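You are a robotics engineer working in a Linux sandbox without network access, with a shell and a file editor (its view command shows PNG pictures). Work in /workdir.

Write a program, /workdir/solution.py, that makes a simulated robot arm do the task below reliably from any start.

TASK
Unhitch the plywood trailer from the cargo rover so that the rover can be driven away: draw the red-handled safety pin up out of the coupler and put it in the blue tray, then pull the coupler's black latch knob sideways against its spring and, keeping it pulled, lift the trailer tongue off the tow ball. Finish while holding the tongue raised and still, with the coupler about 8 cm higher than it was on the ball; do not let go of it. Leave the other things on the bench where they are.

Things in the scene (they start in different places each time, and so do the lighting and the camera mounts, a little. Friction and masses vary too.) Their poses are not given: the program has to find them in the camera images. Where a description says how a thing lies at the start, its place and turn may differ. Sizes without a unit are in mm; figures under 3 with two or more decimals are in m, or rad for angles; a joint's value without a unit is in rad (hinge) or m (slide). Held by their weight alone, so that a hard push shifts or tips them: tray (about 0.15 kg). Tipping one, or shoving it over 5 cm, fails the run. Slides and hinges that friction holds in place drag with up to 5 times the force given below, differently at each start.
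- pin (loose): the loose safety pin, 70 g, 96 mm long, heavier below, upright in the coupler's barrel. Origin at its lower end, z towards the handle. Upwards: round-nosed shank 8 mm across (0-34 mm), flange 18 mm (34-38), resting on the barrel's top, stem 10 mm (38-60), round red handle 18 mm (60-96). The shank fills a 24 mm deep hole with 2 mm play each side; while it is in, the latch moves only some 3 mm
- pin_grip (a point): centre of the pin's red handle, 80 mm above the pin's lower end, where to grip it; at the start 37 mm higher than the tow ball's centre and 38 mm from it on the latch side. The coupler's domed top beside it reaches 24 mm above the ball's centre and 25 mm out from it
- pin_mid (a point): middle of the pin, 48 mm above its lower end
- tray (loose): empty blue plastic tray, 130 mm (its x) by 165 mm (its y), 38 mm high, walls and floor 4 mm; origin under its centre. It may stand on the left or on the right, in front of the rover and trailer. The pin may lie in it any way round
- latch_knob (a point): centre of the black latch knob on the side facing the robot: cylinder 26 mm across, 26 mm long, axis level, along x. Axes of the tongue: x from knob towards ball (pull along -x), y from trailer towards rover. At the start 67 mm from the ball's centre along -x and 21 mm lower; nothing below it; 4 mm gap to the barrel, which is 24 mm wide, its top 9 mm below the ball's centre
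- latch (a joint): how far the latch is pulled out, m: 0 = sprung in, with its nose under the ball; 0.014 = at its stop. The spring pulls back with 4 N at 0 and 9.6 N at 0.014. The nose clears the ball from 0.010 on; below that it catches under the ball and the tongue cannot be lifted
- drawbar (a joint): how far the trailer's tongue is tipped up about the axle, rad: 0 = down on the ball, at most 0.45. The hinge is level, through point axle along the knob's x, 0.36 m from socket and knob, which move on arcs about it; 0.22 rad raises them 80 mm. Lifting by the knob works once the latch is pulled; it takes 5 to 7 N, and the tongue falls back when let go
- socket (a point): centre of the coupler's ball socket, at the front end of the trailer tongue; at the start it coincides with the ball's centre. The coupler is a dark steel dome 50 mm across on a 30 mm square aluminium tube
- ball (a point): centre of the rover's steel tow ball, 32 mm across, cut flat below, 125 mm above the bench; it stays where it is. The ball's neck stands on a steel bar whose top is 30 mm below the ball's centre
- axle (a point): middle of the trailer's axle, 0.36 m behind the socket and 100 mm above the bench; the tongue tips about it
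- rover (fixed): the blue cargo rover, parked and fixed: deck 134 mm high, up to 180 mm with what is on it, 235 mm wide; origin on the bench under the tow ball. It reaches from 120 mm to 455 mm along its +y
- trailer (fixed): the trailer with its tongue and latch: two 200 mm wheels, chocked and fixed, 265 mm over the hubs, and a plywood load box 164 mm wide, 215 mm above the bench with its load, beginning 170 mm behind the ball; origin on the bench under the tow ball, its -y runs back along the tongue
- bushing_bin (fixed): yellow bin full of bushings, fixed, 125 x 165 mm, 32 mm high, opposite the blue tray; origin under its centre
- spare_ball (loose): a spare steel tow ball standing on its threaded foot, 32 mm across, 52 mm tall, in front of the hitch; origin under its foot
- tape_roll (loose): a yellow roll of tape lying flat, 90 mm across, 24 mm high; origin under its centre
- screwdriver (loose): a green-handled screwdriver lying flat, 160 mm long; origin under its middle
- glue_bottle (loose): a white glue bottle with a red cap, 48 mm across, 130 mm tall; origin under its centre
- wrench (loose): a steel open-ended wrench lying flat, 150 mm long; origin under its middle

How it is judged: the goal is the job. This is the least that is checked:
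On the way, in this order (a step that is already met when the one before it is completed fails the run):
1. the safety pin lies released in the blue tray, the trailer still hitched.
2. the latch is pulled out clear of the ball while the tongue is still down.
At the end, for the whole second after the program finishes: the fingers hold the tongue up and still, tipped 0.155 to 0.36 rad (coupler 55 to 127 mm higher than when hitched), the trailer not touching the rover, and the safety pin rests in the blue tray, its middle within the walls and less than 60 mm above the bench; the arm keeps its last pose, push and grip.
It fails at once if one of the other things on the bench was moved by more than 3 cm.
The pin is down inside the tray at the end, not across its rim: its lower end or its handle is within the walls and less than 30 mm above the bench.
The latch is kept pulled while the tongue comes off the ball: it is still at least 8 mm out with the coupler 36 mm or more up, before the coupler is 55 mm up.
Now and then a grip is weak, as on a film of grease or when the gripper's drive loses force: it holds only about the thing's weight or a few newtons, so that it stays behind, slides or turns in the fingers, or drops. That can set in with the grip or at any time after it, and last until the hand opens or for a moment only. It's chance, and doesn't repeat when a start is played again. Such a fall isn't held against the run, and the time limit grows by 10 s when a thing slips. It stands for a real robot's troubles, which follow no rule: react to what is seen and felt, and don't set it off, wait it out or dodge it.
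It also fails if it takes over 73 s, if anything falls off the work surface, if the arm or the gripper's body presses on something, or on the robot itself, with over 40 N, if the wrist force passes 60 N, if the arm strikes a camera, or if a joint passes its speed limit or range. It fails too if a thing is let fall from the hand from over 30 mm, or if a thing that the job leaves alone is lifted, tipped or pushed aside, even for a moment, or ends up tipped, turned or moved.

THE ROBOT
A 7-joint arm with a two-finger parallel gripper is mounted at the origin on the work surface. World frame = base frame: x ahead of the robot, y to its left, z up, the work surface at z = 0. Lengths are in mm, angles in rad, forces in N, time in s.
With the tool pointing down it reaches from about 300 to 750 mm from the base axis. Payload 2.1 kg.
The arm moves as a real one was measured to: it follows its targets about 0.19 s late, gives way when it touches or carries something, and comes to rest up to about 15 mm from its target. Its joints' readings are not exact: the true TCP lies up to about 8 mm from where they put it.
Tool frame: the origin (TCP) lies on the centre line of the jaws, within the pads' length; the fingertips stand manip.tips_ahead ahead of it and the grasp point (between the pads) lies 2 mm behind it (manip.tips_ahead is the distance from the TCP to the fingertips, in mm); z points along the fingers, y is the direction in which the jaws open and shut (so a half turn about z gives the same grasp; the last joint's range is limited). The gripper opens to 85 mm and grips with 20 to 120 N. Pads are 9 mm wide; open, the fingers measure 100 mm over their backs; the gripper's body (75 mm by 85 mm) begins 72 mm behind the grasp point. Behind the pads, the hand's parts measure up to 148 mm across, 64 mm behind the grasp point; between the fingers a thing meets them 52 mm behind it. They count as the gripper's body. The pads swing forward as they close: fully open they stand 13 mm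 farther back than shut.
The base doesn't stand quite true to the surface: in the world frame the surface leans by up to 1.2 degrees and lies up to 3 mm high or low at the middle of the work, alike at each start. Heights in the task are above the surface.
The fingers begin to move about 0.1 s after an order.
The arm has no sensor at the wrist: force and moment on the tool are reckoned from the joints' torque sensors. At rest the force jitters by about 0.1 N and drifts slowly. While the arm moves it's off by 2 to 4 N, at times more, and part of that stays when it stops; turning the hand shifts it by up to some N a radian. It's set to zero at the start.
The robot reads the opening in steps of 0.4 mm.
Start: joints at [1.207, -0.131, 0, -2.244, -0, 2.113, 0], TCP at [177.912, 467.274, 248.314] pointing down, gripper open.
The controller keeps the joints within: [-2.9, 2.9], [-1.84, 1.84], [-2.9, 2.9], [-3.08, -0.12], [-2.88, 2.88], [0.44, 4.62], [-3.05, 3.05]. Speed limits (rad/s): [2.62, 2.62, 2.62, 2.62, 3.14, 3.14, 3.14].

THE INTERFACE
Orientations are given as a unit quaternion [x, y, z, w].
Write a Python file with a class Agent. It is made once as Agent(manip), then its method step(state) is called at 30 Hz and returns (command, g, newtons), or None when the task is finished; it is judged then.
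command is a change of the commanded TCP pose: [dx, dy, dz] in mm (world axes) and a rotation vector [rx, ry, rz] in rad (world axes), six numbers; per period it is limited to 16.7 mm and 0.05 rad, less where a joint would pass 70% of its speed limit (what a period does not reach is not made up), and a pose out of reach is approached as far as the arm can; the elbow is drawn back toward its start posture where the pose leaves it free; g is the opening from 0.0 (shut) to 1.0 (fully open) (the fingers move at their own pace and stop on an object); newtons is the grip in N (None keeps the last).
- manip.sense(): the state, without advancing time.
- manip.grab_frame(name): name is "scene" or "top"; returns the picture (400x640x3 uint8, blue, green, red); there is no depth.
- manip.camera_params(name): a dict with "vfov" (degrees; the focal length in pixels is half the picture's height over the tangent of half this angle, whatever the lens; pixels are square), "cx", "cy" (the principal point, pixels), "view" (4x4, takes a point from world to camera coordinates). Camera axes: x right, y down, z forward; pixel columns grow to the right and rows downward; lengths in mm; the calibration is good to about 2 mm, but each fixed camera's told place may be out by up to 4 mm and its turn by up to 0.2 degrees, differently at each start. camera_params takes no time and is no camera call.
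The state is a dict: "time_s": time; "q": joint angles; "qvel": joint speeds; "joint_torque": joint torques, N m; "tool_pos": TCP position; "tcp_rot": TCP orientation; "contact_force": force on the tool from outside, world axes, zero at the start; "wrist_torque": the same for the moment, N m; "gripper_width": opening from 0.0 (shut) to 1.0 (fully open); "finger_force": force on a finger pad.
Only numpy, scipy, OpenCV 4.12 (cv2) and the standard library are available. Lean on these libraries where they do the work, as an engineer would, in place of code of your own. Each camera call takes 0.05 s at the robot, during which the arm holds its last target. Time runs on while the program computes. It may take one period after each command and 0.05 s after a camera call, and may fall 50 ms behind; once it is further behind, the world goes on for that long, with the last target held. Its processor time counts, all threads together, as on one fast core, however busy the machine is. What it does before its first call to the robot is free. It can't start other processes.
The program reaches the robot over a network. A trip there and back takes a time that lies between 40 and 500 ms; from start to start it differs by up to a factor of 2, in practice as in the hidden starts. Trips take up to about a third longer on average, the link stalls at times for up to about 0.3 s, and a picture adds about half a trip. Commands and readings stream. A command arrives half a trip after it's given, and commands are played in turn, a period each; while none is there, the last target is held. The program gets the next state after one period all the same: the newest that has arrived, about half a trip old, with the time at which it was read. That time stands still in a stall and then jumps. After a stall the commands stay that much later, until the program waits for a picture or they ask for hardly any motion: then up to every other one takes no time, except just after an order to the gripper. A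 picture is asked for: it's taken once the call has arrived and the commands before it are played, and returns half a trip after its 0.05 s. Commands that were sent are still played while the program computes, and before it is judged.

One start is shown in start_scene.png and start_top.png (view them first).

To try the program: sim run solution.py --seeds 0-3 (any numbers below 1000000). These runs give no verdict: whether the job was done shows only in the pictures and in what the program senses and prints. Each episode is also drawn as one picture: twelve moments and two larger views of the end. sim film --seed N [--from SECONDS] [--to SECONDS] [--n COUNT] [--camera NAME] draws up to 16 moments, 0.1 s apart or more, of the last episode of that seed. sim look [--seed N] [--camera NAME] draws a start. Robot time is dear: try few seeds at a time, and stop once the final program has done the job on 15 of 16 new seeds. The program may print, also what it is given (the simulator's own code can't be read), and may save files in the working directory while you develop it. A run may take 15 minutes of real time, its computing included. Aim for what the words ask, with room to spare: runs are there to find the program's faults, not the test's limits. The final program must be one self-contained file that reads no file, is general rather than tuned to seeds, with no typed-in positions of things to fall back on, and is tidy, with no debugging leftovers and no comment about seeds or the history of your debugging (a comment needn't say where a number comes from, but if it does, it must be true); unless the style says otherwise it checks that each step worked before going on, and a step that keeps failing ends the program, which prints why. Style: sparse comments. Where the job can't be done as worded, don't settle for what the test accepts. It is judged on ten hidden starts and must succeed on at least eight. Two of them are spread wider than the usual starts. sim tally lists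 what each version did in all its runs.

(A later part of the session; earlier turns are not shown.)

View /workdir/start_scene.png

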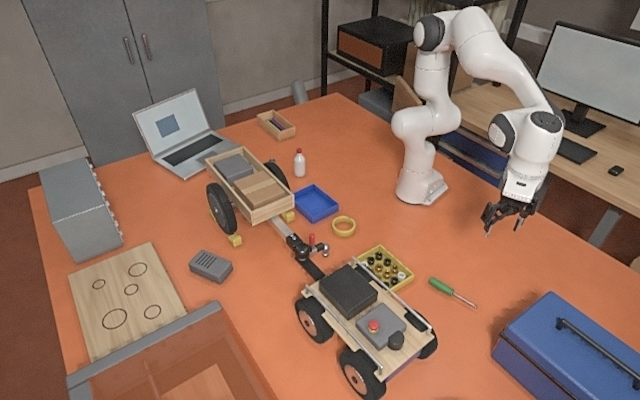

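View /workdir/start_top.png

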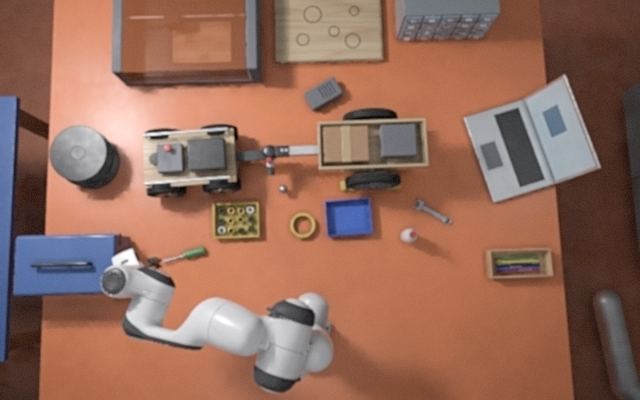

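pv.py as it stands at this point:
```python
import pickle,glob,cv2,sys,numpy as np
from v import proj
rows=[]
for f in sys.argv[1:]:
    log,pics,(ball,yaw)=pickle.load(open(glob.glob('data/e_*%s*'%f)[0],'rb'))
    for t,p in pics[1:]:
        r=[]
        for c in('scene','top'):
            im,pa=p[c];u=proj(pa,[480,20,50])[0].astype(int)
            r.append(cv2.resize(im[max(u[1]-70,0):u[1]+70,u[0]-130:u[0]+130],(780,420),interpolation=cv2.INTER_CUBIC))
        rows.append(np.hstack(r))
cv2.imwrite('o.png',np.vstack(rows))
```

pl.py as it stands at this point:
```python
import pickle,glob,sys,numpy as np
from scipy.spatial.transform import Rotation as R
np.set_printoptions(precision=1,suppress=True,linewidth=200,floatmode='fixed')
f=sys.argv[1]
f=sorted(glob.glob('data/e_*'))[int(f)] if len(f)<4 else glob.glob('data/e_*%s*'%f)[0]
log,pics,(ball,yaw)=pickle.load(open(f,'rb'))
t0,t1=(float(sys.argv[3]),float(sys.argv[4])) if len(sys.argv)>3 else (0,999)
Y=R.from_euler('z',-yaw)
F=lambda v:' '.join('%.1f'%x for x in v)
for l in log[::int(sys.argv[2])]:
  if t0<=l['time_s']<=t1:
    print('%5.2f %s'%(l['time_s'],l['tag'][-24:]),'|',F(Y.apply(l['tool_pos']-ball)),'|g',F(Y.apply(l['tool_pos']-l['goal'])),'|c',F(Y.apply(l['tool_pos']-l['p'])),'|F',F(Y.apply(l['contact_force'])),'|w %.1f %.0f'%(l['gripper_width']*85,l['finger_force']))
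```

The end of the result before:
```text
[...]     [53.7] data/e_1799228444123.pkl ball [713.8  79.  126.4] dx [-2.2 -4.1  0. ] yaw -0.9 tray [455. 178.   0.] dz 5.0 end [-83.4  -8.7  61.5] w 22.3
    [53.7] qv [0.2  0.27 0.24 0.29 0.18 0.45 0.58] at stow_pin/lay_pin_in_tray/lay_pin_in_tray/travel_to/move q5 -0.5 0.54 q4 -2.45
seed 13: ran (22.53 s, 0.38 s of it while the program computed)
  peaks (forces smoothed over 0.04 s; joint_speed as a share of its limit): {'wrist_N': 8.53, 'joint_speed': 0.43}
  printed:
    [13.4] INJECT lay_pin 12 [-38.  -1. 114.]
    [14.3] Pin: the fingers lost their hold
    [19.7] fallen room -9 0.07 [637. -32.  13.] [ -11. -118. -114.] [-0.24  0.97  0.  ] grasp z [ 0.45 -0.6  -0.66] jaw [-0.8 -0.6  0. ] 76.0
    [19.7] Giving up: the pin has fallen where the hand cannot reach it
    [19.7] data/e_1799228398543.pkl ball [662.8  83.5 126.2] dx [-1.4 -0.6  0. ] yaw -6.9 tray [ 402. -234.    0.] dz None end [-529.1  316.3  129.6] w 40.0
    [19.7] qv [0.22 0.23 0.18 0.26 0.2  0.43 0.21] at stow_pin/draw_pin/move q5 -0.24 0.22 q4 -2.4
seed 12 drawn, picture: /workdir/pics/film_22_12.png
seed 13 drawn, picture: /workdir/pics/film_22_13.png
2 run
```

```bash
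cd /workdir; python3 pv.py 343748 ; cp o.png o2.png; python3 pv.py 444123 398543; python3 pl.py 343748 8 28 42; python3 pl.py 343748 10 50 66
```

View /workdir/o2.png

View /workdir/o.png

```text
28.11 /part_tray_from_pin/move | -317.3 114.2 115.8 |g 8.2 8.2 58.0 |c 0.7 1.5 59.0 |F -0.5 -3.8 1.6 |w 0.0 0
28.38 /part_tray_from_pin/move | -318.2 113.7 84.3 |g 7.4 7.7 84.9 |c -0.1 1.0 86.0 |F 0.1 -3.3 0.7 |w 0.0 0
28.64 /part_tray_from_pin/move | -318.8 113.1 27.9 |g 6.8 7.2 81.9 |c -0.7 0.4 82.9 |F -0.1 -2.6 0.6 |w 0.0 0
28.89 /part_tray_from_pin/move | -319.2 112.2 -25.5 |g 6.4 6.3 60.2 |c -1.1 -0.5 61.3 |F -0.6 -3.1 0.6 |w 0.0 0
29.18 art_tray_from_pin/settle | -319.6 111.0 -72.0 |g 6.0 5.1 16.6 |c -1.5 -1.7 17.7 |F 0.9 -3.0 0.3 |w 0.0 0
29.43 art_tray_from_pin/settle | -321.9 109.0 -89.1 |g 3.7 3.1 -0.4 |c -2.5 -2.5 1.0 |F 0.0 -3.4 -0.1 |w 0.0 0
29.71 art_tray_from_pin/settle | -321.1 109.6 -89.0 |g 4.5 3.7 -0.3 |c 0.6 -0.1 0.9 |F -0.3 -3.3 0.3 |w 0.0 0
29.97 art_tray_from_pin/settle | -321.1 109.6 -88.9 |g 4.5 3.7 -0.3 |c 3.0 1.9 0.7 |F -0.5 -3.2 0.2 |w 0.0 0
30.24 art_tray_from_pin/settle | -321.3 109.4 -89.1 |g 4.2 3.5 -0.5 |c 5.1 3.6 0.4 |F -0.3 -3.1 0.3 |w 0.0 0
30.51 /part_tray_from_pin/move | -323.3 107.7 -90.4 |g 3.8 1.9 -1.7 |c 5.9 3.0 -1.1 |F -0.3 -2.6 0.5 |w 0.0 0
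30.77 /part_tray_from_pin/move | -325.4 106.2 -91.6 |g 16.1 1.4 -3.0 |c 18.2 2.5 -2.4 |F -0.8 -2.4 0.1 |w 0.0 0
31.03 /part_tray_from_pin/move | -335.1 104.7 -93.4 |g 25.1 1.4 -4.8 |c 27.2 2.4 -4.2 |F 0.6 -3.1 -0.1 |w 0.0 0
31.31 /part_tray_from_pin/move | -352.8 102.4 -94.0 |g 16.6 -0.3 -5.3 |c 18.7 0.8 -4.8 |F 0.4 -3.0 0.4 |w 0.0 0
31.57 art_tray_from_pin/settle | -365.8 100.8 -93.1 |g 3.6 -1.9 -4.5 |c 6.5 -1.3 -5.2 |F -0.2 -3.4 -0.3 |w 0.0 0
31.84 art_tray_from_pin/settle | -367.1 100.6 -91.3 |g 2.3 -2.1 -2.7 |c 6.6 -2.7 -5.2 |F -0.2 -3.0 -0.1 |w 0.0 0
32.10 /part_tray_from_pin/move | -367.6 101.6 -89.7 |g -6.4 -1.7 -13.3 |c -2.1 -2.2 -15.8 |F 0.0 -3.6 0.3 |w 0.0 0
32.38 _tray_from_pin/rise/move | -363.8 104.8 -83.2 |g -4.3 1.4 -26.2 |c -0.1 0.8 -28.8 |F -1.2 -3.2 -0.2 |w 0.0 0
32.64 _tray_from_pin/rise/move | -361.8 105.5 -70.2 |g -2.3 2.0 -84.9 |c 1.9 1.5 -87.5 |F -0.4 -3.2 -0.9 |w 0.0 0
32.91 _tray_from_pin/rise/move | -358.2 106.6 -15.6 |g 1.2 3.2 -109.1 |c 5.5 2.7 -111.6 |F -1.1 -3.5 -2.1 |w 0.0 0
33.17 _up_pin/pick_up_pin/move | -355.8 107.5 74.8 |g 3.5 4.1 -49.5 |c 7.8 3.6 -52.1 |F 0.5 -2.5 1.6 |w 0.0 0
33.44 _up_pin/pick_up_pin/move | -357.7 105.8 127.0 |g -6.5 3.3 2.7 |c -2.3 2.7 0.2 |F 0.2 -3.4 1.3 |w 7.2 0
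33.70 _up_pin/pick_up_pin/move | -357.2 104.5 128.1 |g -24.5 4.1 3.7 |c -20.3 3.5 1.2 |F -0.7 -3.4 0.0 |w 40.0 0
33.98 _up_pin/pick_up_pin/move | -345.7 98.9 127.9 |g -38.3 1.3 3.6 |c -34.0 0.8 1.0 |F -0.7 -2.5 -0.2 |w 40.0 0
34.24 _up_pin/pick_up_pin/move | -324.5 94.6 129.6 |g -45.4 0.1 5.2 |c -41.2 -0.4 2.7 |F -1.4 -2.9 0.3 |w 40.0 0
34.51 _up_pin/pick_up_pin/move | -297.6 91.5 130.0 |g -46.5 0.1 5.7 |c -42.3 -0.4 3.1 |F 0.4 -1.1 0.7 |w 40.0 0
34.77 _up_pin/pick_up_pin/move | -269.8 88.8 129.8 |g -42.6 0.1 5.4 |c -38.4 -0.4 2.9 |F -0.5 0.1 0.9 |w 40.0 0
35.04 _up_pin/pick_up_pin/move | -244.4 85.5 129.5 |g -33.4 -1.3 5.2 |c -29.2 -1.9 2.6 |F -0.5 -0.0 -0.4 |w 40.0 0
35.31 _up_pin/pick_up_pin/move | -225.4 83.6 129.1 |g -19.5 -2.7 5.7 |c -15.3 -3.2 3.1 |F -1.8 0.1 0.7 |w 40.0 0
35.57 _up_pin/pick_up_pin/move | -216.3 83.5 127.9 |g -10.5 -2.8 56.9 |c -6.3 -3.3 54.4 |F -1.3 0.8 0.9 |w 40.0 0
35.84 _up_pin/pick_up_pin/move | -209.2 85.1 99.3 |g -3.4 -1.2 80.6 |c 0.9 -1.8 78.1 |F -1.5 0.8 1.8 |w 40.0 0
36.10 _up_pin/pick_up_pin/move | -211.3 84.5 34.5 |g -5.4 -1.8 34.6 |c -1.2 -2.4 32.1 |F -0.5 0.9 -1.1 |w 40.0 0
36.38 _up_pin/pick_up_pin/move | -209.9 84.6 10.9 |g -4.0 -1.7 54.6 |c 0.2 -2.3 52.1 |F -1.5 1.4 0.8 |w 40.0 0
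36.64 _up_pin/pick_up_pin/move | -210.1 85.3 -21.7 |g -4.2 -1.0 56.9 |c -0.0 -1.5 54.3 |F -1.5 0.5 0.4 |w 40.0 0
36.91 p_pin/pick_up_pin/settle | -211.9 84.6 -64.8 |g -6.0 -1.7 17.5 |c -1.8 -2.3 15.0 |F -1.9 1.1 0.5 |w 40.0 0
37.17 p_pin/pick_up_pin/settle | -213.6 83.0 -79.9 |g -7.7 -3.2 2.4 |c -6.0 -4.8 0.9 |F -0.7 0.8 0.0 |w 40.0 0
37.43 p_pin/pick_up_pin/settle | -211.6 83.9 -78.8 |g -5.7 -2.3 3.5 |c -7.6 -5.4 3.6 |F -0.9 1.1 0.4 |w 40.0 0
37.71 p_pin/pick_up_pin/settle | -208.1 85.2 -77.6 |g -2.2 -1.0 4.7 |c -6.0 -4.9 7.2 |F -1.0 1.0 -0.8 |w 40.0 0
37.98 up_pin/pick_up_pin/touch | -205.8 86.1 -79.7 |g 0.1 -0.2 4.2 |c -4.2 -4.3 8.3 |F -1.2 1.2 -0.6 |w 40.0 0
38.24 up_pin/pick_up_pin/touch | -205.1 86.4 -82.8 |g 0.8 0.2 7.8 |c -3.3 -4.0 11.9 |F -1.2 1.6 0.2 |w 40.0 0
38.51 up_pin/pick_up_pin/touch | -205.8 86.3 -88.3 |g 0.0 -0.0 9.0 |c -4.0 -4.1 13.1 |F -1.5 0.8 0.2 |w 40.0 0
38.77 up_pin/pick_up_pin/touch | -206.0 86.2 -94.6 |g -0.1 -0.1 9.3 |c -4.2 -4.3 13.4 |F -0.4 1.3 1.2 |w 40.0 0
39.04 up_pin/pick_up_pin/touch | -205.9 86.2 -100.8 |g -0.1 -0.0 9.8 |c -4.1 -4.2 13.9 |F -0.3 1.5 0.3 |w 40.0 0
39.29 up_pin/pick_up_pin/touch | -205.9 86.3 -107.1 |g -0.0 -0.0 10.2 |c -4.1 -4.2 14.3 |F -1.0 1.0 0.4 |w 40.0 0
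39.58 _up_pin/pick_up_pin/move | -205.5 86.4 -109.3 |g 0.3 0.1 -2.8 |c -3.7 -4.1 1.3 |F -7.1 -1.7 10.9 |w 40.0 5
39.83 pick_up_pin/grip/fingers | -205.5 86.4 -109.2 |g 0.4 0.1 -4.9 |c -3.7 -4.1 -0.7 |F -6.7 -1.4 7.5 |w 40.0 4
40.11 pick_up_pin/grip/fingers | -203.2 87.2 -107.9 |g 2.7 0.9 -3.6 |c -1.4 -3.3 0.5 |F -0.8 0.9 0.3 |w 29.0 0
40.38 pick_up_pin/grip/fingers | -201.6 88.5 -106.8 |g 4.3 2.2 -2.4 |c 0.2 -2.0 1.7 |F -3.8 -0.0 1.7 |w 14.0 60
40.64 pick_up_pin/grip/fingers | -201.6 88.9 -106.7 |g 4.2 2.6 -2.4 |c 0.2 -1.5 1.7 |F -0.8 0.9 -0.2 |w 17.7 2
40.90 stow_pin/fingers | -201.7 88.9 -106.7 |g 0.0 0.0 -0.0 |c -2.8 -2.9 2.9 |F -0.9 0.8 -0.4 |w 17.7 3
41.17 stow_pin/rise/move | -201.1 89.7 -106.3 |g 0.6 0.8 -5.3 |c -2.2 -2.2 -2.4 |F -1.1 0.4 -0.3 |w 40.0 0
41.43 stow_pin/rise/move | -200.8 90.0 -106.1 |g 0.9 1.1 -62.5 |c -2.0 -1.8 -59.6 |F -1.1 0.3 -0.1 |w 40.0 0
41.71 stow_pin/rise/move | -195.4 93.4 -85.7 |g 6.2 4.5 -126.6 |c 3.4 1.5 -123.7 |F -1.4 0.7 -2.7 |w 40.0 0
41.97 stow_pin/rise/move | -191.0 98.1 -8.4 |g 10.7 9.2 -117.6 |c 7.8 6.3 -114.7 |F -1.6 1.3 -1.0 |w 40.0 0
50.13 _up_pin/pick_up_pin/move | -247.0 92.4 121.0 |g -1.7 0.8 67.0 |c -4.5 -2.1 69.9 |F -1.1 -1.0 1.7 |w 40.0 0
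50.47 _up_pin/pick_up_pin/move | -242.3 94.6 57.3 |g 3.1 3.0 42.6 |c 0.2 0.1 45.5 |F -0.5 1.2 0.0 |w 40.0 0
50.79 _up_pin/pick_up_pin/move | -243.0 91.8 10.0 |g 2.4 0.2 41.6 |c -0.5 -2.7 44.5 |F -1.7 0.9 0.4 |w 40.0 0
51.12 _up_pin/pick_up_pin/move | -242.1 93.3 -24.8 |g 3.3 1.7 53.1 |c 0.5 -1.3 56.0 |F 0.0 0.6 1.1 |w 40.0 0
51.47 p_pin/pick_up_pin/settle | -244.8 91.8 -76.7 |g 0.6 0.2 4.9 |c -2.2 -2.7 7.8 |F -0.5 1.1 -1.2 |w 40.0 0
51.80 up_pin/pick_up_pin/touch | -245.3 91.0 -83.9 |g 0.1 -0.5 0.2 |c -3.0 -3.9 2.3 |F -0.4 1.3 1.0 |w 40.0 0
52.13 up_pin/pick_up_pin/touch | -244.4 92.2 -83.5 |g 1.0 0.6 8.9 |c -1.7 -2.7 11.0 |F -0.5 0.2 0.6 |w 40.0 0
52.47 up_pin/pick_up_pin/touch | -244.1 92.5 -89.5 |g 1.3 0.9 11.3 |c -1.0 -2.0 13.4 |F -0.6 0.3 1.0 |w 40.0 0
52.78 up_pin/pick_up_pin/touch | -244.8 92.0 -98.1 |g 0.6 0.4 11.0 |c -1.3 -2.3 13.1 |F -0.6 0.8 -0.7 |w 40.0 0
53.12 up_pin/pick_up_pin/touch | -245.4 91.6 -106.3 |g -0.1 0.0 11.1 |c -1.8 -2.6 13.2 |F -0.9 0.7 -0.0 |w 40.0 0
53.47 _up_pin/pick_up_pin/move | -245.1 91.8 -107.5 |g 0.3 0.2 -4.4 |c -1.5 -2.4 -2.3 |F -2.5 0.6 3.1 |w 40.0 2
53.80 pick_up_pin/grip/fingers | -244.4 92.3 -107.1 |g 1.0 0.7 -4.4 |c -0.8 -1.9 -2.3 |F -2.7 1.1 1.9 |w 37.7 1
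54.13 _up_pin/pick_up_pin/move | -242.7 93.9 -104.8 |g 2.2 1.9 -5.4 |c 0.4 -0.8 -3.3 |F -1.9 0.3 -0.9 |w 1.9 60
54.47 _up_pin/pick_up_pin/move | -242.1 94.0 -104.3 |g 0.9 -0.0 -21.2 |c -0.9 -2.6 -19.1 |F -2.2 0.5 -1.9 |w 1.9 59
54.80 _up_pin/pick_up_pin/move | -238.1 97.9 -91.9 |g 5.9 4.9 -52.8 |c 4.1 2.3 -50.7 |F -1.6 0.3 -3.7 |w 1.9 59
55.13 _up_pin/pick_up_pin/move | -237.2 99.1 -57.4 |g 8.1 7.3 -69.2 |c 6.3 4.7 -67.1 |F -0.0 0.5 -2.8 |w 1.9 59
55.39 in/pick_up_pin/rise/move | -238.6 98.5 -21.9 |g 6.8 6.9 -77.6 |c 5.0 4.3 -75.5 |F -0.5 0.9 -1.3 |w 1.9 59
55.80 n_in_tray/travel_to/move | -241.5 97.3 24.8 |g 3.9 5.7 -99.6 |c 2.1 3.1 -97.5 |F -0.8 0.3 -3.9 |w 1.9 59
56.13 n_in_tray/travel_to/move | -238.4 100.0 110.6 |g 9.6 7.4 -13.7 |c 7.8 4.8 -11.6 |F -0.3 1.2 0.4 |w 1.9 59
56.47 n_in_tray/travel_to/move | -242.0 98.0 123.1 |g 12.3 3.0 -1.2 |c 10.5 0.4 0.8 |F -0.6 1.0 -1.3 |w 1.9 59
56.80 n_in_tray/travel_to/move | -249.1 94.4 119.2 |g 14.4 -4.1 -5.1 |c 12.6 -6.7 -3.0 |F 0.3 -0.3 -1.4 |w 1.9 59
57.13 n_in_tray/travel_to/move | -258.2 95.9 119.1 |g 16.4 -6.8 -5.3 |c 14.6 -9.4 -3.2 |F 1.4 0.1 -1.4 |w 1.9 59
57.47 n_in_tray/travel_to/move | -267.8 99.8 118.4 |g 19.2 -7.5 -5.9 |c 17.4 -10.2 -3.8 |F 1.5 -2.7 -2.0 |w 1.9 59
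57.79 n_in_tray/travel_to/move | -275.7 105.7 119.5 |g 24.0 -6.4 -4.9 |c 22.2 -9.0 -2.8 |F 0.4 -2.4 -1.2 |w 1.9 59
58.13 n_in_tray/travel_to/move | -285.6 112.3 116.8 |g 26.1 -4.3 -7.5 |c 24.3 -6.9 -5.5 |F 0.5 -4.4 -2.2 |w 1.9 59
58.47 n_in_tray/travel_to/move | -301.5 116.8 118.7 |g 20.9 -3.8 -5.6 |c 19.1 -6.4 -3.5 |F -1.2 -4.9 -2.7 |w 1.9 59
58.80 n_in_tray/travel_to/move | -313.9 122.0 118.6 |g 17.0 -1.8 -5.7 |c 15.2 -4.4 -3.7 |F -2.4 -4.5 -3.7 |w 1.9 59
59.13 n_in_tray/travel_to/move | -324.5 125.8 118.5 |g 11.6 0.0 -5.9 |c 9.8 -2.6 -3.8 |F -2.3 -4.5 -1.0 |w 1.9 59
59.47 ray/lay_pin_in_tray/move | -331.6 126.5 118.5 |g 6.0 0.2 -4.0 |c 4.2 -2.4 -1.9 |F -3.5 -4.6 -1.8 |w 1.9 59
59.80 ray/lay_pin_in_tray/move | -334.1 125.1 118.4 |g 3.5 -1.2 44.3 |c 1.7 -3.8 46.4 |F -3.4 -5.0 -1.6 |w 1.9 59
60.13 ray/lay_pin_in_tray/move | -335.6 125.3 93.1 |g 1.9 -1.0 84.0 |c 0.1 -3.6 86.1 |F -4.0 -5.5 -0.4 |w 1.9 59
60.47 y/lay_pin_in_tray/settle | -339.4 126.0 28.3 |g -1.8 -0.3 39.0 |c -3.6 -2.9 41.1 |F -4.3 -4.6 -2.9 |w 1.9 59
60.79 y/lay_pin_in_tray/settle | -342.2 123.9 -14.3 |g -4.7 -2.5 -3.7 |c -7.3 -5.5 -1.9 |F -4.4 -5.3 -3.5 |w 1.9 59
61.13 y/lay_pin_in_tray/settle | -340.9 124.9 -15.7 |g -3.4 -1.4 -5.0 |c -8.9 -5.9 -7.1 |F -4.6 -5.7 -2.8 |w 1.9 59
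61.47 ay/lay_pin_in_tray/touch | -338.2 126.9 -13.3 |g -0.6 0.6 3.7 |c -7.3 -4.2 0.4 |F -4.1 -5.3 -3.1 |w 1.9 59
61.80 ay/lay_pin_in_tray/touch | -335.3 128.4 -11.5 |g 2.3 2.1 16.2 |c -4.2 -2.2 12.9 |F -4.1 -5.1 -4.0 |w 1.9 59
62.12 ay/lay_pin_in_tray/touch | -334.5 129.4 -17.5 |g 3.0 3.0 20.9 |c -3.4 -1.3 17.6 |F -3.9 -4.7 -2.3 |w 1.9 59
62.47 ay/lay_pin_in_tray/touch | -336.0 128.5 -29.5 |g 1.6 2.1 19.5 |c -4.9 -2.2 16.2 |F -4.0 -4.8 -2.6 |w 1.9 59
62.80 ay/lay_pin_in_tray/touch | -337.7 127.6 -40.4 |g -0.1 1.2 19.4 |c -6.6 -3.1 16.0 |F -4.2 -5.1 -2.1 |w 1.9 59
63.13 ay/lay_pin_in_tray/touch | -337.7 128.0 -50.4 |g -0.2 1.7 20.0 |c -6.6 -2.6 16.7 |F -4.0 -4.7 -1.2 |w 1.9 59
63.47 ay/lay_pin_in_tray/touch | -337.6 128.4 -60.8 |g -0.1 2.0 20.2 |c -6.5 -2.3 16.9 |F -3.5 -5.1 -0.7 |w 1.9 59
63.80 /lay_pin_in_tray/fingers | -333.6 130.1 -65.9 |g 4.0 3.7 -3.7 |c -2.5 -0.6 -7.0 |F -5.3 -4.7 4.9 |w 1.9 61
64.13 /lay_pin_in_tray/fingers | -330.9 131.6 -66.9 |g 6.6 5.3 -4.7 |c 0.2 1.0 -8.1 |F -4.0 -4.0 -1.2 |w 16.6 0
64.46 ay_pin_in_tray/rise/move | -330.5 131.7 -65.8 |g 7.1 5.3 -36.9 |c 0.6 1.0 -40.2 |F -3.8 -4.5 -1.2 |w 35.8 0
64.80 ay_pin_in_tray/rise/move | -327.6 131.2 -61.5 |g 9.9 4.8 -134.3 |c 3.5 0.5 -137.6 |F -5.1 -5.3 -3.3 |w 35.8 0
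65.13 pin/hover/travel_to/move | -321.7 139.7 14.6 |g 15.6 13.4 -109.8 |c 9.2 9.1 -113.1 |F -4.0 -4.9 -2.3 |w 35.8 0
65.47 pin/hover/travel_to/move | -324.7 137.2 116.3 |g -11.9 23.9 -8.1 |c -18.4 19.6 -11.4 |F -5.2 -5.2 0.5 |w 35.8 0
65.79 pin/hover/travel_to/move | -322.9 127.8 126.5 |g -64.7 42.3 2.0 |c -71.2 38.0 -1.4 |F -5.1 -3.6 -2.0 |w 35.8 0
```

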